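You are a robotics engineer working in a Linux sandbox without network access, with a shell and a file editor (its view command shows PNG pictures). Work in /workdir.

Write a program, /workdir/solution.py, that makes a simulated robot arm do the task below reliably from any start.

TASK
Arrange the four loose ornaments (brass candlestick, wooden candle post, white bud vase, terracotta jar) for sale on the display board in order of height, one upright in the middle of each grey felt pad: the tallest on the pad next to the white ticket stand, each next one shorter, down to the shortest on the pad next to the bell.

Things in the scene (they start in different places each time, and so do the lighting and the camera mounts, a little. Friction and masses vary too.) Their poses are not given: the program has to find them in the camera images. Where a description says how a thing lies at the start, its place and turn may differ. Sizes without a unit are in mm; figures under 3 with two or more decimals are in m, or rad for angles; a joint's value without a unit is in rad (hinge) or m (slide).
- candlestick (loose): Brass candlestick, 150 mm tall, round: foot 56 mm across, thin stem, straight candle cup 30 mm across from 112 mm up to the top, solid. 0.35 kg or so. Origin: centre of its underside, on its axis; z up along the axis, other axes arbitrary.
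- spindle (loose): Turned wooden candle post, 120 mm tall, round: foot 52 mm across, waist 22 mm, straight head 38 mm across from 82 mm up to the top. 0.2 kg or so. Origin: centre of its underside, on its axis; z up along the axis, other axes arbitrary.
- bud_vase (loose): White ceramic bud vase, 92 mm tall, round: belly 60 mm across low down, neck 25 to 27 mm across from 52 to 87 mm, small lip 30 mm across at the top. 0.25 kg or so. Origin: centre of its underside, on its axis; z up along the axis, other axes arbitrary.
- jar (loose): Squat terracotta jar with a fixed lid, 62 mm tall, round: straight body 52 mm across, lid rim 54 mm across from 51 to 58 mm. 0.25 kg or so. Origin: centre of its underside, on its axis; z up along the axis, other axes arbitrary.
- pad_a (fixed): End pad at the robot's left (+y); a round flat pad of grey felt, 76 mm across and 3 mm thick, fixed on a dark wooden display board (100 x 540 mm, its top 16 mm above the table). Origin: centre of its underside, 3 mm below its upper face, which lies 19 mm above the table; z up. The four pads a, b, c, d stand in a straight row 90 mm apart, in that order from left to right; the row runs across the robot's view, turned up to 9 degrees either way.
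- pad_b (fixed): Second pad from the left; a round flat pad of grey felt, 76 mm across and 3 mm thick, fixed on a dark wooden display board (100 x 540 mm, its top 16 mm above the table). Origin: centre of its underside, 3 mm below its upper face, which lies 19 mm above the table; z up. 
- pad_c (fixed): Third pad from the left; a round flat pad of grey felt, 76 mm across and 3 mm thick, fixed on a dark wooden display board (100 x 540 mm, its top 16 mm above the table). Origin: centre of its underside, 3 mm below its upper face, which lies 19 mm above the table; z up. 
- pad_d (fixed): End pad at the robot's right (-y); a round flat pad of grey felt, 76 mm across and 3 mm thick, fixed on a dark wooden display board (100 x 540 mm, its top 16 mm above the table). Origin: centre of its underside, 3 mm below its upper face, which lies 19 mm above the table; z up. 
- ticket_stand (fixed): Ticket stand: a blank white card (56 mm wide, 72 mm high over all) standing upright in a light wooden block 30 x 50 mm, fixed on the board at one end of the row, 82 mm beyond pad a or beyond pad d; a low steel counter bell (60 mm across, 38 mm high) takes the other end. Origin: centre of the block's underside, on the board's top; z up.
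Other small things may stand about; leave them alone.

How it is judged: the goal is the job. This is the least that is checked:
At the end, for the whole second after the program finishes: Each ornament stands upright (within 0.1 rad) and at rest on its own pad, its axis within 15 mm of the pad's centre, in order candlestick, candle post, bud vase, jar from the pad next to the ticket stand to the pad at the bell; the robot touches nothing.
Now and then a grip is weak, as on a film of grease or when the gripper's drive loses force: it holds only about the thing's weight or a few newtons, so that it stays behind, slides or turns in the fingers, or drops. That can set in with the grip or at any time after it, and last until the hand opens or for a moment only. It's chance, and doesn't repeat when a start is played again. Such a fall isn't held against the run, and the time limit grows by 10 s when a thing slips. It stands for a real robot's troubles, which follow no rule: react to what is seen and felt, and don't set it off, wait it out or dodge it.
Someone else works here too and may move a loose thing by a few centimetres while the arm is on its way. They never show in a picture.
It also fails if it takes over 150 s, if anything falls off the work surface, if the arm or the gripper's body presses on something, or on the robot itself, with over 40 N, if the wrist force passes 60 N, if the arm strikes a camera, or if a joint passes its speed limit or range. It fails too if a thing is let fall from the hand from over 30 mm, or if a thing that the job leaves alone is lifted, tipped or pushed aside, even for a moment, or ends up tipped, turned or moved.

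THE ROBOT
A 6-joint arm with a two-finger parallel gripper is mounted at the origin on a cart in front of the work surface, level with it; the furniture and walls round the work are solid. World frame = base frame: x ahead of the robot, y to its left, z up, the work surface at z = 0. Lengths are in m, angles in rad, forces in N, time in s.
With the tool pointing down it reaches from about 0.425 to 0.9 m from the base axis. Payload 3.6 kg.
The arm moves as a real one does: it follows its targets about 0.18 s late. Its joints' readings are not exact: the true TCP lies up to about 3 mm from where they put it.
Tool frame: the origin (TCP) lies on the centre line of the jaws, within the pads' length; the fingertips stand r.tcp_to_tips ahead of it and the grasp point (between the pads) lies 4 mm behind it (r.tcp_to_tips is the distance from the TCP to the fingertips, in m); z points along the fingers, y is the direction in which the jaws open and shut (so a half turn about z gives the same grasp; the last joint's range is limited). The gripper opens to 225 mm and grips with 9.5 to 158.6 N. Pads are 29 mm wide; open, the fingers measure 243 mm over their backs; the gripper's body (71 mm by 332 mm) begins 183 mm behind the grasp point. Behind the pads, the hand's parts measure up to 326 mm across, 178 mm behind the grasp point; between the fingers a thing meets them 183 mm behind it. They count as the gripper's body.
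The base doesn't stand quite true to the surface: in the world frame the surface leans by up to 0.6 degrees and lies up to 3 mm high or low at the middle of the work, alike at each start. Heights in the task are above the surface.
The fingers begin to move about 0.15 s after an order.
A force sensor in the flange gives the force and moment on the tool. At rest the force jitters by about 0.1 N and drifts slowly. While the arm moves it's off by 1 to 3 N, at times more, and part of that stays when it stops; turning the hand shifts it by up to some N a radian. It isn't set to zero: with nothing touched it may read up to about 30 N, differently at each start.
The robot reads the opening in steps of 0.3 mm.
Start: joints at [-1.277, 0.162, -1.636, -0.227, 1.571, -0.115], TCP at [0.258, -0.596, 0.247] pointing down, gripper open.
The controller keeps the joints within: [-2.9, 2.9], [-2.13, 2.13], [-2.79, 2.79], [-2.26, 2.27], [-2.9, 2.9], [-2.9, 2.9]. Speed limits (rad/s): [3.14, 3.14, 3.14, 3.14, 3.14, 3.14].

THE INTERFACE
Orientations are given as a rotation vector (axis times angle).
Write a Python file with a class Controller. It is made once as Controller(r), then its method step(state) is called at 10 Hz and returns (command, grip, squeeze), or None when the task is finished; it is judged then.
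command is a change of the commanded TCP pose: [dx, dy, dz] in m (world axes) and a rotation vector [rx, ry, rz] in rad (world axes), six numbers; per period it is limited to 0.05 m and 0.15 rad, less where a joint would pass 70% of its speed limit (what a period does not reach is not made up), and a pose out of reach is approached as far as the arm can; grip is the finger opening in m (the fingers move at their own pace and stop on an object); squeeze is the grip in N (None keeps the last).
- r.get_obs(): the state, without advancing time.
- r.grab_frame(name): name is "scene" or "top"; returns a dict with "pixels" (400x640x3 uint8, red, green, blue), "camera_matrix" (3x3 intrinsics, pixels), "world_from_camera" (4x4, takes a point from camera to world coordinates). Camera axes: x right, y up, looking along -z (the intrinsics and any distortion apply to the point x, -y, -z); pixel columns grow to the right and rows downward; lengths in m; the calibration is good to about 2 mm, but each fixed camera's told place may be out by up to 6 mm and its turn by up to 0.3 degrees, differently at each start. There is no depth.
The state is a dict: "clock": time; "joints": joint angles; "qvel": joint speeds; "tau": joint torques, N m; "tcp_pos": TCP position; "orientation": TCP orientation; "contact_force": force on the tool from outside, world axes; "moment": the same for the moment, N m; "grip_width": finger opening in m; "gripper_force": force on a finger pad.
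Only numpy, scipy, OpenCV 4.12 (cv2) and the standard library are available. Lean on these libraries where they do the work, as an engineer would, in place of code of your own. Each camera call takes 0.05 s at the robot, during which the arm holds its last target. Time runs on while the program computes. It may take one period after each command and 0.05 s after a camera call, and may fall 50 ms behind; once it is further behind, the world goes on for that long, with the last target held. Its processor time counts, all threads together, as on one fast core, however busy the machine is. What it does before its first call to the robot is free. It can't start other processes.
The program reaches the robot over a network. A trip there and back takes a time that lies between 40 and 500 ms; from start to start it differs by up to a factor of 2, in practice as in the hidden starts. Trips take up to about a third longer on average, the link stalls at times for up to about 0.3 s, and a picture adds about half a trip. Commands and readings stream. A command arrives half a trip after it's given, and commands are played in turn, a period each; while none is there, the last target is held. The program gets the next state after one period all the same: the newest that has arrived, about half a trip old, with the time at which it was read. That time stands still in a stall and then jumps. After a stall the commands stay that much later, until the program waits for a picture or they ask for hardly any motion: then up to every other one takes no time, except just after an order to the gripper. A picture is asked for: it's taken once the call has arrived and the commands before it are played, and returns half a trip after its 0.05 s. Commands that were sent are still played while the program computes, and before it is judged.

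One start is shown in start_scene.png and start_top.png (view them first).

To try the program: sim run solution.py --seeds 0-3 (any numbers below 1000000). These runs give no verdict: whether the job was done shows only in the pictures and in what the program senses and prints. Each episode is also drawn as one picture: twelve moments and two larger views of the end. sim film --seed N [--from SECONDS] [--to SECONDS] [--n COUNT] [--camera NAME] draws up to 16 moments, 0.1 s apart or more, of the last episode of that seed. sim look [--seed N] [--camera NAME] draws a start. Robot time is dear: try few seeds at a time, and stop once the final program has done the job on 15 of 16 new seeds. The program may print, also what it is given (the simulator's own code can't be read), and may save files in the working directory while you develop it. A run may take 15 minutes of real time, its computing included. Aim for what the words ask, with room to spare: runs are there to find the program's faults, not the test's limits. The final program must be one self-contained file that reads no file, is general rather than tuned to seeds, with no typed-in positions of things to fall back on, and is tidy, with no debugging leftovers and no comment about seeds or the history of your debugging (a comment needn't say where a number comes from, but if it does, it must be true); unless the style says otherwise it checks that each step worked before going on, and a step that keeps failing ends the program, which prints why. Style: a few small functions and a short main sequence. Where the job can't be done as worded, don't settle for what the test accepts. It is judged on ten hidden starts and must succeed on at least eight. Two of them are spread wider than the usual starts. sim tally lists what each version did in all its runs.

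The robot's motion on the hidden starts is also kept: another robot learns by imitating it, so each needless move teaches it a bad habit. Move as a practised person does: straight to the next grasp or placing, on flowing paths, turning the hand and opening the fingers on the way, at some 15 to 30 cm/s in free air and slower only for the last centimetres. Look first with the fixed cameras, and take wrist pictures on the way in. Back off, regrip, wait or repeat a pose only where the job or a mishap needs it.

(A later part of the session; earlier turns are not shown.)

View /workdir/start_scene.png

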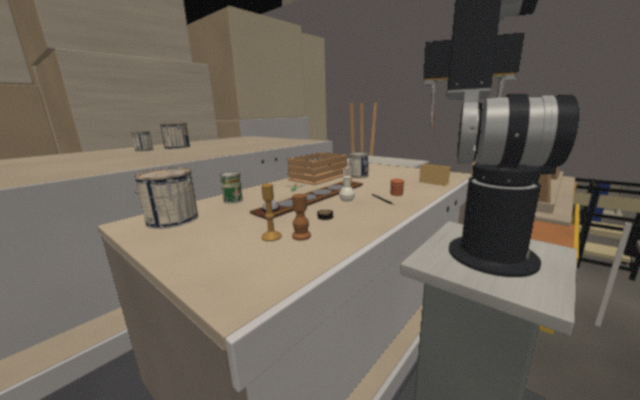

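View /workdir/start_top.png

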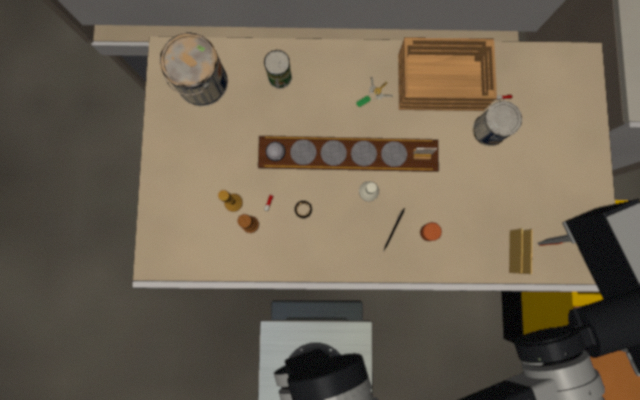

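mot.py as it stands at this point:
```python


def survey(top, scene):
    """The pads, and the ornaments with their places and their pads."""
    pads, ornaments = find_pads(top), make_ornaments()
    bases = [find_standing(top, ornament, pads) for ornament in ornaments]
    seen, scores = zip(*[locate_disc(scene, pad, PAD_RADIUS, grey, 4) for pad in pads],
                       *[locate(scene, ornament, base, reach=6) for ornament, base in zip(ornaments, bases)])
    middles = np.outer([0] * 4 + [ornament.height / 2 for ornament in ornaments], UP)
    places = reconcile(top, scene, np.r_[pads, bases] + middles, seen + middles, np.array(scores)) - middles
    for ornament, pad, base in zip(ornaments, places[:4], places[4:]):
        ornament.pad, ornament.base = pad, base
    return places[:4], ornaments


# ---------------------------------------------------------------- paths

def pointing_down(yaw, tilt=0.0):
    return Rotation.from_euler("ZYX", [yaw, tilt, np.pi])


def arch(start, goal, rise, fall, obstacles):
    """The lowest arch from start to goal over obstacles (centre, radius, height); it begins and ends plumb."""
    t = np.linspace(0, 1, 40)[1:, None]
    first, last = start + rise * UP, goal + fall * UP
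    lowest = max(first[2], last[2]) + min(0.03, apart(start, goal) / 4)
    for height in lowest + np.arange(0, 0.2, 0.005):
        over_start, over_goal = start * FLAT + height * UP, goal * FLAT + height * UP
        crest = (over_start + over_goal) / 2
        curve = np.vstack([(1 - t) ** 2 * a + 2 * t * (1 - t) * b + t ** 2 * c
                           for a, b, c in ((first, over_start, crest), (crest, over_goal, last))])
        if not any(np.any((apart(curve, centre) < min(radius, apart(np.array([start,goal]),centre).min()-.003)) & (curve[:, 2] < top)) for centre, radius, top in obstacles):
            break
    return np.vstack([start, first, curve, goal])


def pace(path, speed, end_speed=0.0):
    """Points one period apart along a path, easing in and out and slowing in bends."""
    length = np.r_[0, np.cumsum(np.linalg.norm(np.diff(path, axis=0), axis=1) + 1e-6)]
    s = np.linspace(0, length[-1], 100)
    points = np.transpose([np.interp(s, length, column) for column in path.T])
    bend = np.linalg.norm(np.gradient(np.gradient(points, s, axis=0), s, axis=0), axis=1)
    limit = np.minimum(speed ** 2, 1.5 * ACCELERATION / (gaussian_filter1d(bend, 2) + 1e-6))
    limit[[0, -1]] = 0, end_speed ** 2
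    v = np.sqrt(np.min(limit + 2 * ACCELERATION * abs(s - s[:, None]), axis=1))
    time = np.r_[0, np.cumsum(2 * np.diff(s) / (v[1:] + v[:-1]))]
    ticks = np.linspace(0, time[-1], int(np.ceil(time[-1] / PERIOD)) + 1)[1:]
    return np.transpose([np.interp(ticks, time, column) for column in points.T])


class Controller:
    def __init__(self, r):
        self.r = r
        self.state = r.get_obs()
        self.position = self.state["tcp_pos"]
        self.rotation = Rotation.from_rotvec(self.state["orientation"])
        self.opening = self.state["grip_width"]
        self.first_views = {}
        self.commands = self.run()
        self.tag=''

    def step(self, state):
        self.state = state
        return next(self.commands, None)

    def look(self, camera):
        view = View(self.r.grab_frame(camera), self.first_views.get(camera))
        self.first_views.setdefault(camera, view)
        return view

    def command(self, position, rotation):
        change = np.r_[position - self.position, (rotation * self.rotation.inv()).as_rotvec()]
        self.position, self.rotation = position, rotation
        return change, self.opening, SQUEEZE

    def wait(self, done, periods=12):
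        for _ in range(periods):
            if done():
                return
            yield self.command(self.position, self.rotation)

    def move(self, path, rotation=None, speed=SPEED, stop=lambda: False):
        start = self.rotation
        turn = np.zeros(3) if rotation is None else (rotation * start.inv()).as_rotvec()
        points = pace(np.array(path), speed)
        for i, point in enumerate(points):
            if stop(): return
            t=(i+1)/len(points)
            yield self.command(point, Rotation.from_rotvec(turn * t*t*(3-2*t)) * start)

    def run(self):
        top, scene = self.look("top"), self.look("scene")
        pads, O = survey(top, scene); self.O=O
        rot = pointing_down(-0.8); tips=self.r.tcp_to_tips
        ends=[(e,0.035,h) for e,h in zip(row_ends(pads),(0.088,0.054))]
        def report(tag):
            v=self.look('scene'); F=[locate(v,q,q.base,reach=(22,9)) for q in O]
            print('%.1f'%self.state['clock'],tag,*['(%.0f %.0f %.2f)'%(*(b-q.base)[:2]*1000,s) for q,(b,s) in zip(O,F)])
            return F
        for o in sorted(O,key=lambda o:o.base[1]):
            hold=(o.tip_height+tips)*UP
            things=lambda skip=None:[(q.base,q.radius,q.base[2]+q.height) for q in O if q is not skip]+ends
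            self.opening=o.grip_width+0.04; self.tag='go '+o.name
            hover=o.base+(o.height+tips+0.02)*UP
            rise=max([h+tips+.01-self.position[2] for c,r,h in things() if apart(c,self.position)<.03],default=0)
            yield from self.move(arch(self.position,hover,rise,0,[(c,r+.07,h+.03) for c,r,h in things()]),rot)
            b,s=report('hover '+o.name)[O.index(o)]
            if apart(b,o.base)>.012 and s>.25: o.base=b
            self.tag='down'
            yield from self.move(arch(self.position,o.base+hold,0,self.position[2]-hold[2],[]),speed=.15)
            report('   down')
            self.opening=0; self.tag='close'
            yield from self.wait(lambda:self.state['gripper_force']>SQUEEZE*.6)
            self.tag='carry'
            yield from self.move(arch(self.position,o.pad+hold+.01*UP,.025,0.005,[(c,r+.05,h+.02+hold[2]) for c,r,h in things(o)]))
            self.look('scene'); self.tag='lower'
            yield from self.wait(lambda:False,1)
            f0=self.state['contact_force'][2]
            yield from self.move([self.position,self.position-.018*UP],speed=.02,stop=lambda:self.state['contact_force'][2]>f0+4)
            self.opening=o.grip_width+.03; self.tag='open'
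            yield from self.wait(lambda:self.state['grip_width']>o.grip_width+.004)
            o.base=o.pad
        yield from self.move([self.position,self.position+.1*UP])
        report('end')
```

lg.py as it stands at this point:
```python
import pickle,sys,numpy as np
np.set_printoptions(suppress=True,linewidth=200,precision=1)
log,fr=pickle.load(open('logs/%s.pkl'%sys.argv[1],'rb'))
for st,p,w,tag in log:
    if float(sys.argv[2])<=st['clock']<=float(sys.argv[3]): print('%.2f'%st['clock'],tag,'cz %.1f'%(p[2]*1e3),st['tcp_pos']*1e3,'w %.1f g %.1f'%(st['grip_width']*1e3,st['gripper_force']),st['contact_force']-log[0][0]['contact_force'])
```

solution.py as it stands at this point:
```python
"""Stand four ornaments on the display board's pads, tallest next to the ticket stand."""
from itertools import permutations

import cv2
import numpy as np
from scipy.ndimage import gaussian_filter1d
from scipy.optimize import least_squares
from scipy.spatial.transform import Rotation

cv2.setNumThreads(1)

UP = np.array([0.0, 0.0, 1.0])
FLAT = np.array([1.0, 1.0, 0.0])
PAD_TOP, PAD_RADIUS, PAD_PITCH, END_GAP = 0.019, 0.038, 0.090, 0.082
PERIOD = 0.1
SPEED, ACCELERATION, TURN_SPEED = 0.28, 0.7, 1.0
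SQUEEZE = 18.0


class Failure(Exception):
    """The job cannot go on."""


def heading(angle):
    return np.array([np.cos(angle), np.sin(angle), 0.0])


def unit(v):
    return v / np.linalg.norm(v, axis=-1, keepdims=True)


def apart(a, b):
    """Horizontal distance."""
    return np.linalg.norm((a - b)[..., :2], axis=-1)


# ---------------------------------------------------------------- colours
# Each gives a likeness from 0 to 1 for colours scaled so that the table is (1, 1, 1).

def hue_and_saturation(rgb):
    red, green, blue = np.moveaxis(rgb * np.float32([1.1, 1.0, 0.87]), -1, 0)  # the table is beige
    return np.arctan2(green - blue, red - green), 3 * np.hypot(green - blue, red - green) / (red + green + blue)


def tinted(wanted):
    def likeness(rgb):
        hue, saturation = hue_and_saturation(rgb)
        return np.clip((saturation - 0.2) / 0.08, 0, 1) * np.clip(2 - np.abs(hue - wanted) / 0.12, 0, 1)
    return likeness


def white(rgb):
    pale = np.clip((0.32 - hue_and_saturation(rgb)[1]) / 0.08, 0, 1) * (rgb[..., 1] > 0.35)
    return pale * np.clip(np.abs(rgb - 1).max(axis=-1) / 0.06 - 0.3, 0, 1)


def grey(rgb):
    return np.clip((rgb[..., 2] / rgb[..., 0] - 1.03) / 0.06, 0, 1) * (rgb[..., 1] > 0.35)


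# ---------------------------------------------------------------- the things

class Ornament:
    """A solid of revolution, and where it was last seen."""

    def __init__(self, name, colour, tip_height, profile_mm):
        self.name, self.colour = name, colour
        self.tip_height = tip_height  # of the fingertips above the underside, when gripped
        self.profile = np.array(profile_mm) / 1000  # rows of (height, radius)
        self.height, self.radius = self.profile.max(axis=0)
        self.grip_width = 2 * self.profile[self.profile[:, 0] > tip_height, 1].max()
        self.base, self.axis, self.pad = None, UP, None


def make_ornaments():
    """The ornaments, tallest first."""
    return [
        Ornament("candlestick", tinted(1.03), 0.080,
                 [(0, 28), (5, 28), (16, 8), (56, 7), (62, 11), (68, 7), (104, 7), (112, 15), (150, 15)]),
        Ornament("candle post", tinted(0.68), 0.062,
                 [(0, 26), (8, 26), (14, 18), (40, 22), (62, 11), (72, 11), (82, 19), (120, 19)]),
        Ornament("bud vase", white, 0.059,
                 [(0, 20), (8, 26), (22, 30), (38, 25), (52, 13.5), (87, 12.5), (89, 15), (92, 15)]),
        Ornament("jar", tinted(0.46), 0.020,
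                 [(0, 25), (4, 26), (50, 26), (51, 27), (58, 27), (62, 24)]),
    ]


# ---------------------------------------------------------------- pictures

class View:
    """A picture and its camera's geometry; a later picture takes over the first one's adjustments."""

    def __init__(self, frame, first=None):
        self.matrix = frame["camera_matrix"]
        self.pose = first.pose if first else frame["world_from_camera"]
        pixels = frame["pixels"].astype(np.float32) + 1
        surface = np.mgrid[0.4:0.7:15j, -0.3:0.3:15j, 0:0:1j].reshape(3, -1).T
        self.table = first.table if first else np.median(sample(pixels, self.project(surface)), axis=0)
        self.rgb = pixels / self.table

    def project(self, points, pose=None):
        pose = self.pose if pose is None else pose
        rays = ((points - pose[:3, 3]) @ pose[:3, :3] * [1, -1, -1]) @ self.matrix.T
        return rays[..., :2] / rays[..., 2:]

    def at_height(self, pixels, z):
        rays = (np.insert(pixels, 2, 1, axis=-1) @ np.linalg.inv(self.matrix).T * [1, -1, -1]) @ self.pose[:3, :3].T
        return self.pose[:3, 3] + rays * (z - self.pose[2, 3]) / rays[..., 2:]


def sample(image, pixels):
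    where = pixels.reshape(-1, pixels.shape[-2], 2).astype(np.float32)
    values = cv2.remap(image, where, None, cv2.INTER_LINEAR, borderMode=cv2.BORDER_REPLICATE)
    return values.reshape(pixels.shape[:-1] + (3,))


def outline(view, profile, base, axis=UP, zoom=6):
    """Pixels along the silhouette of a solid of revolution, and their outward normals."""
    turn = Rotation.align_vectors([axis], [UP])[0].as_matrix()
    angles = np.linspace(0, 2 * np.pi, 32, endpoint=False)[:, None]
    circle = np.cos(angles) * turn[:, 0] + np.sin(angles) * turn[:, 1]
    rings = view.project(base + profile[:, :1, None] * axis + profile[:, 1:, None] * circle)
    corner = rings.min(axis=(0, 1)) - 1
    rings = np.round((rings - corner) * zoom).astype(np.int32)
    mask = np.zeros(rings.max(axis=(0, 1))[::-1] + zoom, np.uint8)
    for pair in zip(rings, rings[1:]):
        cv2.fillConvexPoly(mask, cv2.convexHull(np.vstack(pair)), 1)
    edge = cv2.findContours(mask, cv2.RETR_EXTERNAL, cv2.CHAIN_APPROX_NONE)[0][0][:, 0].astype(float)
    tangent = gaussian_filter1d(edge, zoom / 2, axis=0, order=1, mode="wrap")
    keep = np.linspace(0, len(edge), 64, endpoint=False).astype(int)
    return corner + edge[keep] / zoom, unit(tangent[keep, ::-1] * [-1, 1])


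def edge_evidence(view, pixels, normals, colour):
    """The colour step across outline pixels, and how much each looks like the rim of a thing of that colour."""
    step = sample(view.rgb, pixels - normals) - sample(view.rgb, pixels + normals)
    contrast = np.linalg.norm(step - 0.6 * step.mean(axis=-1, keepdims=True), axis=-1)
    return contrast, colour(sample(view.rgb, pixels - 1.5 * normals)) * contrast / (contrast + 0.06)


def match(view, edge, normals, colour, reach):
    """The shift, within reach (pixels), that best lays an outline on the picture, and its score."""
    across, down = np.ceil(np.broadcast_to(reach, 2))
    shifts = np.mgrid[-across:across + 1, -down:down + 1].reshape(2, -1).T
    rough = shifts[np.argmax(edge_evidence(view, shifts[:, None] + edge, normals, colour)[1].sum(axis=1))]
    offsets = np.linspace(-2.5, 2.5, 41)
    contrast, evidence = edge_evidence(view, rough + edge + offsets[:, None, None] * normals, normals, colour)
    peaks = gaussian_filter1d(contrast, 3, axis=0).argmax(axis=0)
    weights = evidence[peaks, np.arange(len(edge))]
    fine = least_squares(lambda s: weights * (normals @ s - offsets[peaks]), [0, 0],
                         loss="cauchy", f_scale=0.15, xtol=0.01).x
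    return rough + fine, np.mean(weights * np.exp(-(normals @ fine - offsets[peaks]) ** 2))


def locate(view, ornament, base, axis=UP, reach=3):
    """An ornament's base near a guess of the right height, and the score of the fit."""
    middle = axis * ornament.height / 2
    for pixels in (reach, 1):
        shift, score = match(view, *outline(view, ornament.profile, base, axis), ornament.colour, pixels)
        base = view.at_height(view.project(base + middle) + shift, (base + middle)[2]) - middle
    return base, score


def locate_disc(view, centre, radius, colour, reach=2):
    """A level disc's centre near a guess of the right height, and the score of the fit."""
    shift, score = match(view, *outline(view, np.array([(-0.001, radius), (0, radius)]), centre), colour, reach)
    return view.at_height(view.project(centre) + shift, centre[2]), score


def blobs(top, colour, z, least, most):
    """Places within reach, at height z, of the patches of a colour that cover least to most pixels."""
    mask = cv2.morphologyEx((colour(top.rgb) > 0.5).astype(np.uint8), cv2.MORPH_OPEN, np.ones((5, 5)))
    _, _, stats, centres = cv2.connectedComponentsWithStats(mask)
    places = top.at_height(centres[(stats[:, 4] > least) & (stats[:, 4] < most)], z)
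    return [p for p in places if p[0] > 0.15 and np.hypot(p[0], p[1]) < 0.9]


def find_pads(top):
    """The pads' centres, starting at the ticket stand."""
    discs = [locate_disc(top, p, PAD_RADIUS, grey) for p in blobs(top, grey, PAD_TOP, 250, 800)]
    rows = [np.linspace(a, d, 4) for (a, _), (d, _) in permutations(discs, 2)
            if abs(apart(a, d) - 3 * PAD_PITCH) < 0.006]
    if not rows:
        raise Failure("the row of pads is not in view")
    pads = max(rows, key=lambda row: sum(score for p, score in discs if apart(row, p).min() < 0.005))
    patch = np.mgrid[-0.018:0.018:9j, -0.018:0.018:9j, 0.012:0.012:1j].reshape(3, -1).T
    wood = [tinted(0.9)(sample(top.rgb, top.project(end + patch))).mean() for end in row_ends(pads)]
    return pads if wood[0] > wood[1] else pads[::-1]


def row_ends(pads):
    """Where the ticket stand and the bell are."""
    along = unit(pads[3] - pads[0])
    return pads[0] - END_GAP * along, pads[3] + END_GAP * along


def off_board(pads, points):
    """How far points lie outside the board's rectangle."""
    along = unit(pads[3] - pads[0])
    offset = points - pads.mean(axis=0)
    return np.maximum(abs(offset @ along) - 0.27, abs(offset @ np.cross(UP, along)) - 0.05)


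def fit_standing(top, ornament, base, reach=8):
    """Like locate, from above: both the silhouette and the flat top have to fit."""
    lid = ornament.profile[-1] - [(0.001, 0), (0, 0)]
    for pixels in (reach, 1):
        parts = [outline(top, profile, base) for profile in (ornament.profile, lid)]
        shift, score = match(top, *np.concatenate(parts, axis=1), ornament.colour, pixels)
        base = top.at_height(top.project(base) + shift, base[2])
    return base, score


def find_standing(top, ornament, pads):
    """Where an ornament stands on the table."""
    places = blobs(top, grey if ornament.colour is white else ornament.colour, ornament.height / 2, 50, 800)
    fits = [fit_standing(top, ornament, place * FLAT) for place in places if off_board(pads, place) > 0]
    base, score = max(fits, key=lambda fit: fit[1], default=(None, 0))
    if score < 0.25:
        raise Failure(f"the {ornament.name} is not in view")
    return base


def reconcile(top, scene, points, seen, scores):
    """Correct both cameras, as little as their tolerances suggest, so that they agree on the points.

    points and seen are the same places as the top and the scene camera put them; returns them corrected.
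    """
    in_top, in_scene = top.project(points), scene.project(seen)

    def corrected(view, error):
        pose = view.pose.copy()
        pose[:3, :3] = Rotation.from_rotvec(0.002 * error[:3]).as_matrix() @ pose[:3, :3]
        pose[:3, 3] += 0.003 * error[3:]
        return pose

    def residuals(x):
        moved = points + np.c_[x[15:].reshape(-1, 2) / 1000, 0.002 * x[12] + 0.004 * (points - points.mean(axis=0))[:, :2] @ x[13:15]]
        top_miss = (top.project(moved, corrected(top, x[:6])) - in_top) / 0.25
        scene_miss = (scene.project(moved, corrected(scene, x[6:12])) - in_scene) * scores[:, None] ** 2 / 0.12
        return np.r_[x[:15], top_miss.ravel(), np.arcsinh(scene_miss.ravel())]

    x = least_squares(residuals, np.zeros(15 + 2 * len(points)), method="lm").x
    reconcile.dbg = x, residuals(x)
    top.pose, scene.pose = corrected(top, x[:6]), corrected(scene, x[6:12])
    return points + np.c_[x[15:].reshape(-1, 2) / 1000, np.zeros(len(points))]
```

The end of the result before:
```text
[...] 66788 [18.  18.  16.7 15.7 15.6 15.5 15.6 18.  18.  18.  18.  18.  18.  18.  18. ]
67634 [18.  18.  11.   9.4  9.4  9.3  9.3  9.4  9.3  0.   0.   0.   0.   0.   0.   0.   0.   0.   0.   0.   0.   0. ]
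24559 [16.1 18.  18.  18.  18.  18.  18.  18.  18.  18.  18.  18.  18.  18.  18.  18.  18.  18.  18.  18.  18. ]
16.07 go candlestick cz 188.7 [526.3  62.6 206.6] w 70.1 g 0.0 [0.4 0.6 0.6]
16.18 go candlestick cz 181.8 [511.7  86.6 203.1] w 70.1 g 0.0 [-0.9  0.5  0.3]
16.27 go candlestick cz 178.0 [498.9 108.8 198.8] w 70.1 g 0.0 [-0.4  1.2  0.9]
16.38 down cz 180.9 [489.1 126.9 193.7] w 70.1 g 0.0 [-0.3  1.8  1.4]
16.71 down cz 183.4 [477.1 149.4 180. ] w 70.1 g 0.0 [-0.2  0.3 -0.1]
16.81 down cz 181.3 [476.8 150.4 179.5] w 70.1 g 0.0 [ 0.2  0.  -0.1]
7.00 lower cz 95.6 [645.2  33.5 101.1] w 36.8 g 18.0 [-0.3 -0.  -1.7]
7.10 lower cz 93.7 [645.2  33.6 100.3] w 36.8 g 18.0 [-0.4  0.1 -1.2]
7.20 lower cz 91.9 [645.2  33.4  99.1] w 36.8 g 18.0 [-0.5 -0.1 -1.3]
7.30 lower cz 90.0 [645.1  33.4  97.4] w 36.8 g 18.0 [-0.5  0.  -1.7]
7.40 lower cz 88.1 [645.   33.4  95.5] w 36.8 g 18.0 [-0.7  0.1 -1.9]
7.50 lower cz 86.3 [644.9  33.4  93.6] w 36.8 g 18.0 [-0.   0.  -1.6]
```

```bash
cd /workdir; cat > mot.py <<'E'
def reconcile(top, scene, points, seen, scores):
    """Adjust both cameras within their tolerances until they agree; returns the points, adjusted too.

    points and seen are the same places according to the top and the scene camera. The table's
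    slight lean is taken into the camera poses, so that heights are then measured from its surface.
    """
    in_top, in_scene = top.project(points), scene.project(seen)

    def motion(turn, shift, about):
        matrix = np.eye(4)
        matrix[:3, :3] = Rotation.from_rotvec(turn).as_matrix()
        matrix[:3, 3] = shift + about - matrix[:3, :3] @ about
        return matrix

    def unpack(x):
        lean = motion(0.004 * x[12:15] * FLAT, 0.002 * x[14] * UP, points.mean(axis=0))
        poses = [lean @ motion(0.002 * error[:3], 0.003 * error[3:], view.pose[:3, 3]) @ view.pose
                 for view, error in ((top, x[:6]), (scene, x[6:12]))]
        return *poses, points + np.insert(x[15:].reshape(-1, 2), 2, 0, axis=1) / 1000

    def residuals(x):
        top_pose, scene_pose, places = unpack(x)
        top_miss = (top.project(places, top_pose) - in_top) / 0.25
        scene_miss = (scene.project(places, scene_pose) - in_scene) * scores[:, None] ** 2 / 0.12
        return np.r_[x[:15], top_miss.ravel(), np.arcsinh(scene_miss.ravel())]

    top.pose, scene.pose, places = unpack(least_squares(residuals, np.zeros(15 + 2 * len(points)), method="lm").x)
    return places


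def find_clutter(top, pads, ornaments):
    """Points on the table that are covered by things to be left alone."""
    covered = np.abs(top.rgb - 1).max(axis=-1) > 0.25
    points = top.at_height(np.argwhere(covered[::2, ::2])[:, ::-1] * 2, 0.01)
    keep = (off_board(pads, points) > 0.02) & (apart(points, pads.mean(axis=0)) < 0.8)
    for ornament in ornaments:
        for height, radius in ornament.profile:
            keep &= apart(points, top.at_height(top.project(ornament.base + height * UP), 0.01)) > radius + 0.01
    return points[keep]


def survey(top, scene):
    """The pads, the ornaments (each with its place and its pad) and the clutter."""
    pads, ornaments = find_pads(top), make_ornaments()
    bases = [find_standing(top, ornament, pads) for ornament in ornaments]
    seen, scores = zip(*[locate_pad(scene, pad, reach=5) for pad in pads],
                       *[locate(scene, ornament, base, reach=7) for ornament, base in zip(ornaments, bases)])
    middles = np.outer([0] * 4 + [ornament.height / 2 for ornament in ornaments], UP)
    places = reconcile(top, scene, np.r_[pads, bases] + middles, seen + middles, np.array(scores)) - middles
    for ornament, pad, base in zip(ornaments, places[:4], places[4:]):
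        ornament.pad, ornament.base = pad, base
        ornament.side_bias = locate(scene, ornament, base)[0] - base
    return places[:4], ornaments, find_clutter(top, pads, ornaments)


def side_shift(scene, ornament):
    """How far the scene camera finds an ornament from its known place; None if it is not seen."""
    base, score = locate(scene, ornament, ornament.base, reach=(24, 10))
    if score < SEEN:
        return None
    return min(base - ornament.base, base - ornament.base - ornament.side_bias, key=np.linalg.norm)


# ---------------------------------------------------------------- plans and paths

def pointing_down(yaw):
    return Rotation.from_euler("ZX", [yaw, np.pi])


def beside_line(point, start, goal):
    """Horizontal distance of a point from a line segment."""
    return apart(np.linspace(start, goal, 60), point).min()


def plan_order(ornaments, hand, camera):
    """The order with the least travel and lifting over others, in which none hides the next one from the camera."""
    def cost(order):
        total, at = 0.0, hand
        for i, ornament in enumerate(order):
            total += apart(at, ornament.base)
            at = ornament.pad
            others = [(o, o.pad) for o in order[:i]] + [(o, o.base) for o in order[i + 1:]]
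            total += 4 * max([o.height for o, p in others if beside_line(p, ornament.base, at) < 0.075], default=0)
            total += sum(beside_line(o.base, camera, ornament.base) < 0.045 for o in order[i + 1:])
        return total
    return list(min(permutations(ornaments), key=cost))


def choose_yaw(ornament, preferred, obstacles):
    """The yaw nearest to the preferred one that keeps the open fingers clear of the obstacle points."""
    reach = (ornament.grip_width + JAW_ROOM) / 2 + FINGER_THICKNESS
    offsets = obstacles - ornament.base

    def cost(yaw):
        gaps = np.maximum(abs(offsets @ heading(yaw)) - FINGER_WIDTH / 2, abs(offsets @ heading(yaw + np.pi / 2)) - reach)
        return abs(yaw - preferred) - 200 * gaps.min(initial=0.012)
    return min(preferred + np.linspace(-1.5, 1.5, 21), key=cost)


def arch(start, goal, rise=0.0, fall=0.0, obstacles=()):
    """A rounded path that begins with a plumb rise, ends with a plumb fall and clears (centre, radius, top)s."""
    first, last = start + rise * UP, goal + fall * UP
    tops = [top for centre, radius, top in obstacles if beside_line(centre, start, goal) < radius]
    crown = min(0.025, apart(start, goal) / 4)
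    height = max(first[2] + min(rise, crown), max([last[2], *tops]) + crown)
    crest = (start + goal) / 2 * FLAT + height * UP
    t = np.linspace(0, 1, 40, endpoint=False)[:, None]

    def half(end):
        """A parabola from above the end up to the crest."""
        level = (end + t ** 2 * (crest - end)) * FLAT + height * UP
        sag = height - end[2]
        for centre, radius, top in obstacles:
            sag = np.min((height - top) / (1 - t[apart(level, centre) < radius]) ** 2, initial=sag)
        return level - max(sag, 0) * (1 - t) ** 2 * UP
    return np.vstack([start, half(first), crest, half(last)[::-1], goal])


def pace(path, speed, least_time):
    """Points one period apart along a path, easing in and out and slowing in bends."""
    length = np.r_[0, np.cumsum(np.linalg.norm(np.diff(path, axis=0), axis=1) + 1e-6)]
    s = np.linspace(0, length[-1], 100)
    points = make_interp_spline(length, path, k=1)(s)
    bend = np.linalg.norm(np.gradient(np.gradient(points, s, axis=0), s, axis=0), axis=1)
    limit = np.minimum(speed ** 2, 1.5 * ACCELERATION / (gaussian_filter1d(bend, 2) + 1e-6))
    limit[[0, -1]] = 0
    v = np.sqrt(np.min(limit + 2 * ACCELERATION * abs(s - s[:, None]), axis=1))
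    time = np.r_[0, np.cumsum(2 * np.diff(s) / (v[1:] + v[:-1]))]
    periods = int(np.ceil(max(time[-1], least_time) / PERIOD))
    return make_interp_spline(time, points, k=1)(np.linspace(0, time[-1], periods + 1)[1:])


# ---------------------------------------------------------------- the robot

class Controller:
    """The job is a generator that yields one command per period."""

    def __init__(self, r):
        self.r = r
        self.state = r.get_obs()
        self.position = self.state["tcp_pos"]  # position, rotation and opening are as commanded
        self.rotation = Rotation.from_rotvec(self.state["orientation"])
        self.opening = self.state["grip_width"]
        self.rest_force = self.state["contact_force"]
        self.slipped = False
        self.first_views = {}
        self.pads = self.ornaments = self.clutter = self.side_camera = None
        self.commands = self.run()

    def step(self, state):
        self.state = state
        self.slipped |= not self.firm()
        try:
            return next(self.commands, None)
        except Failure as reason:
            print("Stopped:", reason)
            return None

    def run(self):
        top, scene = self.look("top"), self.look("scene")
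        self.pads, self.ornaments, self.clutter = survey(top, scene)
        self.side_camera = scene.pose[:3, 3]
        to_do = self.ornaments
        while to_do:
            for ornament in plan_order(to_do, self.position, self.side_camera):
                yield from self.transfer(ornament)
            to_do = yield from self.inspect()
        print("All four ornaments stand on their pads.")

    # ---- steps of the job

    def transfer(self, ornament):
        """Bring an ornament to its pad, starting over after a mishap."""
        while ornament.tries < MAX_TRIES:
            ornament.tries += 1
            if (yield from self.approach(ornament)) and (yield from self.grasp(ornament)) \
                    and (yield from self.place(ornament)):
                return
        raise Failure(f"the {ornament.name} is not on its pad after {MAX_TRIES} tries")

    def approach(self, ornament):
        """Go just above an ornament and look whether it is still there."""
        yield from self.travel(ornament.base + (ornament.height + self.r.tcp_to_tips + 0.02) * UP,
                               self.grasp_rotation(ornament), ornament.grip_width + JAW_ROOM)
        if self.track(ornament, self.look("scene"), 0.006):
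            return True
        yield from self.search(ornament)
        return False

    def grasp(self, ornament):
        """Lower the fingers round an ornament and close them; True if it is held."""
        self.rest_force = self.state["contact_force"]
        path = arch(self.position, ornament.base + self.hold(ornament), fall=ornament.grip_depth + 0.008)
        yield from self.move(path, self.grasp_rotation(ornament), NEAR_SPEED, until=self.bumped)
        if not self.bumped():
            self.opening = 0.0
            yield from self.wait(lambda: self.state["grip_width"] < ornament.grip_width + JAW_ROOM - 0.005)
            self.rest_force = self.state["contact_force"]
            yield from self.wait(lambda: self.firm() or not self.holds(ornament), periods=7)
            if self.firm() and abs(self.state["grip_width"] - ornament.grip_width) < WIDTH_TOLERANCE:
                self.slipped = False
                return True
        print(f"No good grip on the {ornament.name}.")
        yield from self.release(ornament)
        return False

    def place(self, ornament):
        """Carry the held ornament to its pad and set it down; True if it got there.

        A grip that weakens at lift-off is taken anew. If it weakens later, the ornament
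        may hang lower, so the hand feels for the pad from higher up.
        """
        hold, slack = self.hold(ornament), ornament.grip_depth + 0.005
        start, goal = self.position, ornament.pad + hold

        def lifting():
            return apart(self.position, start) < 0.01 < apart(start, goal)

        def trouble():
            landing = apart(self.position, goal) < 0.01
            return self.bumped() or not self.holds(ornament) or self.slipped and (lifting() or landing)

        obstacles = self.obstacles(0.045, hold[2] + 0.03, but=ornament)
        yield from self.move(arch(start, goal + 0.003 * UP, slack, slack, obstacles), until=trouble)
        put_back = self.slipped and lifting()
        if put_back:
            print(f"The grip on the {ornament.name} is weak.")
            yield from self.move([self.position, start + 0.001 * UP], speed=NEAR_SPEED)
            yield from self.wait(self.arrived)
        else:
            yield from self.touch_down(ornament, goal)
        kept = self.holds(ornament)
        yield from self.release(ornament)
        if not kept and not put_back:
            print(f"The {ornament.name} slipped out of the hand.")
            ornament.base = self.state["tcp_pos"] * FLAT
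            yield from self.search(ornament)
        elif not put_back:
            ornament.base, ornament.side_bias = ornament.pad, 0.0
        return kept and not put_back

    def touch_down(self, ornament, goal):
        """Creep down to the goal until the ornament is felt to stand, then take the pressure off."""
        def landed():
            return self.state["contact_force"][2] - self.rest_force[2] > TOUCH_FORCE

        def done():
            return landed() or not self.holds(ornament)

        for depth, speed in ((-0.003, 2 * TOUCH_SPEED), (0.01, TOUCH_SPEED)):
            if self.position[2] > goal[2] - depth + 0.001:
                path = [self.position, goal * FLAT + self.position * UP, goal - depth * UP]
                yield from self.move(path, speed=speed, until=done)
        if landed():
            yield self.command(self.position * FLAT + self.state["tcp_pos"] * UP, self.rotation)

    def release(self, ornament):
        self.opening = ornament.grip_width + 0.03
        yield from self.wait(lambda: self.state["grip_width"] > ornament.grip_width and not self.firm())

    def inspect(self):
        """Lift the hand clear and return the ornaments that are not in the middle of their pads."""
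        yield from self.move([self.position, self.position + (self.rise_to_clear() + 0.02) * UP])
        scene = self.look("scene")
        for ornament in self.ornaments:
            shift = side_shift(scene, ornament)
            if shift is None or np.linalg.norm(shift) > CENTRED:
                yield from self.search(ornament)
        return [ornament for ornament in self.ornaments if apart(ornament.base, ornament.pad) > CENTRED]

    def track(self, ornament, scene, tolerance):
        """Update an ornament's place if it has been moved a little; False if no camera sees it."""
        shift = side_shift(scene, ornament)
        if shift is not None and np.linalg.norm(shift) < tolerance:
            return True
        base, score = fit_standing(self.look("top"), ornament, ornament.base, reach=18)
        if score > CLEARLY_SEEN:
            ornament.base = base
        elif shift is not None:
            ornament.base = ornament.base + shift
        return score > CLEARLY_SEEN or shift is not None

    def search(self, ornament):
        """Find an ornament from above, swinging the arm out of the camera's way if need be."""
        base, score = fit_standing(self.look("top"), ornament, ornament.base)
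        if score < CLEARLY_SEEN or ornament.base[2] == 0:
            bearing = np.arctan2(ornament.base[1], ornament.base[0])
            yield from self.travel(0.52 * heading(bearing - np.copysign(0.7, bearing)) + 0.22 * UP)
            yield from self.wait(self.arrived)
            base = find_standing(self.look("top"), ornament, self.pads, anywhere=True)
        ornament.base, ornament.side_bias = base, 0.0

    # ---- geometry

    def hold(self, ornament):
        """From a gripped ornament's base to the TCP."""
        return (ornament.height - ornament.grip_depth + self.r.tcp_to_tips) * UP

    def grasp_rotation(self, ornament):
        """Where there is room, the jaws open across the scene camera's view so as not to hide the ornament."""
        sight = self.pads.mean(axis=0) - self.side_camera
        rims = [o.base + o.radius * heading(a) for o in self.ornaments if o is not ornament for a in np.arange(0, 6.3, 0.3)]
        return pointing_down(choose_yaw(ornament, np.arctan2(sight[1], sight[0]), np.vstack([self.clutter, rims])))

    def obstacles(self, beside, above, but=None):
        """(centre, radius, top) of the ornaments, the ticket stand and the bell, grown by the margins."""
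        things = [(o.base, o.radius, o.base[2] + o.height) for o in self.ornaments if o is not but]
        things += zip(row_ends(self.pads), (0.03, 0.03), (TICKET_TOP, BELL_TOP))
        return [(centre, radius + beside, top + above) for centre, radius, top in things]

    def rise_to_clear(self):
        """How far the hand has to rise to get its fingers off what stands between them."""
        return max([0.0] + [top - self.position[2] for centre, radius, top in self.obstacles(0.01, self.r.tcp_to_tips + 0.008)
                            if apart(centre, self.position) < radius])

    # ---- senses

    def look(self, camera):
        view = View(self.r.grab_frame(camera), self.first_views.get(camera))
        self.first_views.setdefault(camera, view)
        self.state = self.r.get_obs()
        return view

    def firm(self):
        return self.state["gripper_force"] > 0.94 * SQUEEZE

    def holds(self, ornament):
        return self.state["grip_width"] > ornament.grip_width - 1.5 * WIDTH_TOLERANCE

    def bumped(self):
        return np.linalg.norm(self.state["contact_force"] - self.rest_force) > BUMP_FORCE

    def arrived(self):
        return np.linalg.norm(self.state["tcp_pos"] - self.position) < 0.003

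    # ---- motion

    def travel(self, goal, rotation=None, opening=None):
        """Fly the empty hand to a goal over whatever stands in the way, opening it once it is clear."""
        start = self.position
        path = arch(start, goal, self.rise_to_clear(), 0.0, self.obstacles(0.06, self.r.tcp_to_tips + 0.012))
        for command in self.move(path, rotation):
            if opening and apart(self.position, start) > 0.02:
                self.opening = opening
            yield command
        self.opening = opening or self.opening

    def move(self, path, rotation=None, speed=SPEED, until=lambda: False):
        """Follow a path, turning the hand on the way."""
        start = self.rotation
        turn = np.zeros(3) if rotation is None else (rotation * start.inv()).as_rotvec()
        points = pace(np.array(path), speed, np.linalg.norm(turn) / TURN_SPEED)
        for point, t in zip(points, np.linspace(0, 1, len(points) + 1)[1:]):
            if until():
                return
            yield self.command(point, Rotation.from_rotvec(turn * t * t * (3 - 2 * t)) * start)

    def wait(self, until, periods=15):
        for _ in range(periods):
            if until():
                return
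            yield self.command(self.position, self.rotation)

    def command(self, position, rotation):
        change = np.r_[position - self.position, (rotation * self.rotation.inv()).as_rotvec()]
        self.position, self.rotation = position, rotation
        return change, self.opening, SQUEEZE
E
python3 - <<'E'
s=open('vis.py').read()
s=s[:s.index('def reconcile(')]
def rep(a,b):
    global s
    assert a in s,a
    s=s.replace(a,b)
rep("from scipy.ndimage","from scipy.interpolate import make_interp_spline\nfrom scipy.ndimage")
rep('''PERIOD = 0.1
SPEED, ACCELERATION, TURN_SPEED = 0.28, 0.7, 1.0
SQUEEZE = 18.0
''','''TICKET_TOP, BELL_TOP = 0.088, 0.054
FINGER_WIDTH, FINGER_THICKNESS = 0.029, 0.009

PERIOD = 0.1
SPEED, NEAR_SPEED, TOUCH_SPEED, ACCELERATION, TURN_SPEED = 0.27, 0.13, 0.008, 0.65, 0.8
SQUEEZE, TOUCH_FORCE, BUMP_FORCE = 15.0, 4.5, 14.0
JAW_ROOM = 0.05  # opening beyond an ornament's width on the way in
WIDTH_TOLERANCE = 0.006
CENTRED = 0.010  # an ornament further from its pad's centre is placed again
SEEN, CLEARLY_SEEN = 0.24, 0.4  # scores of an outline's fit
MAX_TRIES = 6
''')
rep("colour, tip_height, profile_mm","colour, grip_depth, profile_mm")
rep("self.tip_height = tip_height  # of the fingertips above the underside, when gripped","self.grip_depth = grip_depth  # of the fingertips below its top")
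rep("> tip_height, 1]","> self.height - grip_depth, 1]")
rep("        self.base, self.axis, self.pad = None, UP, None\n","        self.base = self.pad = None\n        self.side_bias = 0.0  # where the scene camera put it, less where it is\n        self.tries = 0\n")
rep("0.080,","0.045,");rep("0.062,","0.042,");rep("0.059,","0.034,");rep("0.020,","0.040,")
rep('''def locate_disc(view, centre, radius, colour, reach=2):
    """A level disc's centre near a guess of the right height, and the score of the fit."""
    shift, score = match(view, *outline(view, np.array([(-0.001, radius), (0, radius)]), centre), colour, reach)''','''def locate_pad(view, centre, reach=2):
    """A pad's centre near a guess, and the score of the fit."""
    felt = np.array([(-0.002, PAD_RADIUS), (0, PAD_RADIUS)])
    shift, score = match(view, *outline(view, felt, centre), grey, reach)''')
rep("locate_disc(top, p, PAD_RADIUS, grey)","locate_pad(top, p)")
rep('''        shift, score = match(view, *outline(view, ornament.profile, base, axis), ornament.colour, pixels)
''','''        edge, normals = outline(view, ornament.profile, base, axis)
        if ornament.colour is white and base[2] > 0.01:  # its lower edge is easily taken for the grey pad's
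            edge, normals = edge[normals[:, 1] < 0.4], normals[normals[:, 1] < 0.4]
        shift, score = match(view, edge, normals, ornament.colour, pixels)
''')
rep('''def find_standing(top, ornament, pads):
    """Where an ornament stands on the table."""''','''def find_standing(top, ornament, pads, anywhere=False):
    """Where an ornament stands on the table or, if it may be anywhere, on the board."""''')
rep('''    fits = [fit_standing(top, ornament, place * FLAT) for place in places if off_board(pads, place) > 0]
''','''    fits = [fit_standing(top, ornament, place * FLAT + (off_board(pads, place) < 0) * PAD_TOP * UP)
            for place in places if anywhere or off_board(pads, place) > 0]
    if anywhere:
        fits += [fit_standing(top, ornament, pad, reach=16) for pad in pads]
''')
rep('is not in view")\n    return base','is not seen standing anywhere")\n    return base')
open('solution.py','w').write(s+open('mot.py').read())
E
cat > t3.py <<'E'
import pickle,sys
from solution import *
np.set_printoptions(suppress=True,linewidth=200,precision=1)
for k in sys.argv[1:]:
    log,fr=pickle.load(open('logs/%s.pkl'%k,'rb')); top,sc=View(fr[0][1]),View(fr[1][1]); pads,O,cl=survey(top,sc)
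    v=View([f for f in fr if f[0]=='scene'][-1][1],sc)
    print(k,len(cl),'bias',*[o.side_bias[:2]*1e3 for o in O],'end',*['(%.0f %.0f %.2f)'%(*(b-o.pad)[:2]*1e3,s) for o in O for b,s in [locate(v,o,o.pad,reach=(24,10))]], np.array([choose_yaw(o,-.75,cl) for o in O]))
E
python3 t3.py 56157 57598 39852 72063 66788 67634 31045 24559
```

```text
56157 20918 bias [ 3.8 -3. ] [ 2.1 -0.8] [-1.4  0.8] [-0.1  0.3] end (10 -5 0.71) (9 -7 0.57) (6 -5 0.64) (6 -7 0.59) [-0.8 -0.8 -0.8 -1.1]
57598 21183 bias [ 3.2 -2. ] [ 1.3 -0.8] [-0.3 -0.2] [2.  3.5] end (9 -3 0.66) (10 -4 0.56) (9 -2 0.38) (12 -7 0.56) [-0.8 -0.8 -0.8 -0.8]
39852 19364 bias [ 1.6 -0.3] [-1.   0.6] [-2.8  2.1] [-2.2 -6.4] end (13 -4 0.70) (16 -7 0.64) (14 -6 0.61) (11 -9 0.59) [-0.8 -0.8 -0.8 -0.8]
72063 23384 bias [0.7 0.3] [ 1.3 -1.9] [1.6 0. ] [ 2.6 -4.3] end (11 -7 0.56) (11 -5 0.71) (12 -2 0.53) (12 -0 0.70) [-0.8 -0.8 -0.8 -0.8]
66788 21361 bias [ 3.1 -2.2] [ 2.2 -2.8] [-1.2  1.5] [ 3.  -3.5] end (-153 44 0.09) (13 -12 0.49) (4 -1 0.50) (12 -6 0.64) [-0.8 -0.8 -0.8 -0.8]
67634 21652 bias [ 3.7 -2.9] [ 2.  -3.1] [-2.3 -0.9] [ 7.2 -8.1] end (14 -8 0.62) (-69 -55 0.14) (5 6 0.41) (6 9 0.49) [-0.8 -0.8 -0.8 -0.8]
31045 19506 bias [ 2.7 -2. ] [ 1. -1.] [0.5 0.4] [ 5.2 -4.7] end (14 -2 0.71) (12 -2 0.62) (16 -4 0.58) (16 -6 0.62) [-0.8 -1.2 -0.8 -0.8]
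24559 22561 bias [ 1.8 -1.3] [-1.   1.3] [-4.3  2. ] [ 2.7 -1.6] end (8 -3 0.73) (8 -4 0.71) (8 -5 0.54) (10 -9 0.64) [-0.8 -0.8 -0.8 -0.8]
```

```bash
cd /workdir; cat >> dbg.py <<'E'
    def run(s):
        yield from super().run()
        t=s.state['clock']
        yield from s.travel(0.52*heading(-1.0)+.22*UP); yield from s.wait(s.arrived)
        top,sc=s.look('top'),s.look('scene')
        print('t %.1f top  '%t,*['(%.0f %.0f %.2f)'%(*(b-o.pad)[:2]*1e3,c) for o in s.ornaments for b,c in [fit_standing(top,o,o.pad)]])
        print('       scene',*['(%.0f %.0f %.2f)'%(*(b-o.pad)[:2]*1e3,c) for o in s.ornaments for b,c in [locate(sc,o,o.pad,reach=(24,10))]])
    def track(s,o,*a):
        b=o.base; r=super().track(o,*a)
        if not r or apart(b,o.base)>0: print('%.1f track'%s.state['clock'],o.name,r,np.round((o.base-b)*1e3))
        return r
    def search(s,o):
        b=o.base; yield from super().search(o); print('%.1f search'%s.state['clock'],o.name,np.round((o.base-b)*1e3))
E
cat solution.py dbg.py > dev.py; sim run dev.py --seeds 2-9 | grep -v drawn
```

```text
seed 2: ran (48.73 s, 0.47 s of it while the program computed)
  peaks (forces smoothed over 0.04 s; joint_speed as a share of its limit): {'wrist_N': 23.46, 'joint_speed': 0.29}; upsets: ['candlestick was moved 19 mm at 12.6 s']
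  printed:
    13.2 track candlestick True [ 18. -10.   0.]
    26.1 track jar True [-7.  4. -0.]
    31.7 search candlestick [3. 4. 0.]
    32.0 search candle post [3. 2. 0.]
    32.2 search bud vase [7. 1. 0.]
    35.6 search jar [10. -3.  0.]
    38.5 track jar True [ 5. -9. -0.]
    43.9 search candlestick [0. 0. 0.]
    44.1 search candle post [-0. -0.  0.]
    All four ornaments stand on their pads.
    t 44.1 top   (4 5 0.65) (3 2 0.59) (7 1 0.51) (-2 11 0.35)
           scene (12 -4 0.70) (13 -7 0.62) (11 -5 0.60) (2 2 0.59)
    log 39852
seed 3: ran (37.78 s, 0.49 s of it while the program computed)
  peaks (forces smoothed over 0.04 s; joint_speed as a share of its limit): {'wrist_N': 20.29, 'joint_speed': 0.31}; upsets: ['candlestick was moved 25 mm at 8.0 s']
  printed:
    22.0 track candlestick True [-10.  20.   0.]
    31.6 search candlestick [-1.  1.  0.]
    31.9 search candle post [2. 2. 0.]
    32.1 search bud vase [4. 3. 0.]
    32.3 search jar [5. 4. 0.]
    All four ornaments stand on their pads.
    t 32.3 top   (-1 1 0.66) (2 2 0.59) (4 2 0.53) (5 4 0.43)
           scene (10 -8 0.55) (10 -6 0.70) (11 -4 0.52) (10 -1 0.70)
    log 72063
seed 4: ran (39.21 s, 0.53 s of it while the program computed)
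  peaks (forces smoothed over 0.04 s; joint_speed as a share of its limit): {'wrist_N': 18.4, 'joint_speed': 0.29}
  printed:
    32.0 search candlestick [-3.  2.  0.]
    32.2 search candle post [-1. -1.  0.]
    35.5 search jar [5. 1. 0.]
    All four ornaments stand on their pads.
    t 35.5 top   (-3 2 0.64) (-1 -1 0.60) (2 -0 0.54) (5 1 0.43)
           scene (8 -7 0.51) (12 -12 0.47) (5 -1 0.51) (10 -5 0.60)
    log 66788
seed 5: ran (47.69 s, 0.62 s of it while the program computed)
  peaks (forces smoothed over 0.04 s; joint_speed as a share of its limit): {'wrist_N': 18.86, 'joint_speed': 0.27}
  printed:
    The candle post slipped out of the hand.
    30.2 search candle post [-8. -8.  0.]
    41.7 search candlestick [ 1. -0.  0.]
    42.0 search candle post [2. 1. 0.]
    42.2 search jar [6. 4. 0.]
    All four ornaments stand on their pads.
    t 42.2 top   (1 -0 0.63) (1 1 0.57) (5 3 0.53) (6 4 0.47)
           scene (12 -8 0.59) (15 -8 0.58) (-4 10 0.41) (14 -1 0.54)
    log 67634
seed 6: ran (43.1 s, 0.47 s of it while the program computed)
  peaks (forces smoothed over 0.04 s; joint_speed as a share of its limit): {'wrist_N': 20.2, 'joint_speed': 0.27}
  printed:
    33.5 search candlestick [1. 4. 0.]
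    33.8 search candle post [5. 1. 0.]
    37.1 search bud vase [8. 2. 0.]
    37.5 search jar [7. 3. 0.]
    All four ornaments stand on their pads.
    t 37.5 top   (1 3 0.58) (5 2 0.58) (8 2 0.53) (7 3 0.47)
           scene (15 -4 0.70) (15 -5 0.66) (15 -5 0.58) (14 -6 0.60)
    log 31045
seed 7: ran (40.0 s, 0.57 s of it while the program computed)
  peaks (forces smoothed over 0.04 s; joint_speed as a share of its limit): {'wrist_N': 19.41, 'joint_speed': 0.24}
  printed:
    34.4 search jar [ 6. -3.  0.]
    All four ornaments stand on their pads.
    t 34.4 top   (-2 2 0.66) (-0 3 0.55) (2 1 0.56) (6 -3 0.44)
           scene (8 -4 0.73) (6 -2 0.64) (7 -6 0.56) (9 -9 0.62)
    log 24559
seed 8: ran (38.79 s, 0.5 s of it while the program computed)
  peaks (forces smoothed over 0.04 s; joint_speed as a share of its limit): {'wrist_N': 22.5, 'joint_speed': 0.31}; upsets: ['candlestick was moved 16 mm at 9.8 s']
  printed:
    25.6 track candlestick True [11. 12.  0.]
    34.3 search candlestick [-3.  2.  0.]
    34.7 search candle post [-1.  1.  0.]
    35.0 search bud vase [ 3. -3. -0.]
    All four ornaments stand on their pads.
    t 35.0 top   (-3 2 0.65) (-1 1 0.58) (3 -2 0.51) (4 -2 0.44)
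           scene (10 -7 0.58) (14 -11 0.58) (10 -10 0.51) (11 -11 0.53)
    log 66814
seed 9: ran (40.08 s, 0.53 s of it while the program computed)
  peaks (forces smoothed over 0.04 s; joint_speed as a share of its limit): {'wrist_N': 22.32, 'joint_speed': 0.27}; upsets: ['candlestick was moved 22 mm at 9.9 s']
  printed:
    10.4 track candlestick True [-17. -12.   0.]
    33.9 search candlestick [-0.  2.  0.]
    34.2 search candle post [3. 4. 0.]
    34.4 search bud vase [6. 4. 0.]
    34.7 search jar [6. 6. 0.]
    All four ornaments stand on their pads.
    t 34.7 top   (-0 2 0.66) (3 3 0.61) (6 5 0.48) (6 6 0.47)
           scene (11 -9 0.53) (13 -8 0.54) (11 -3 0.54) (13 -4 0.54)
    log 24060
8 run
```

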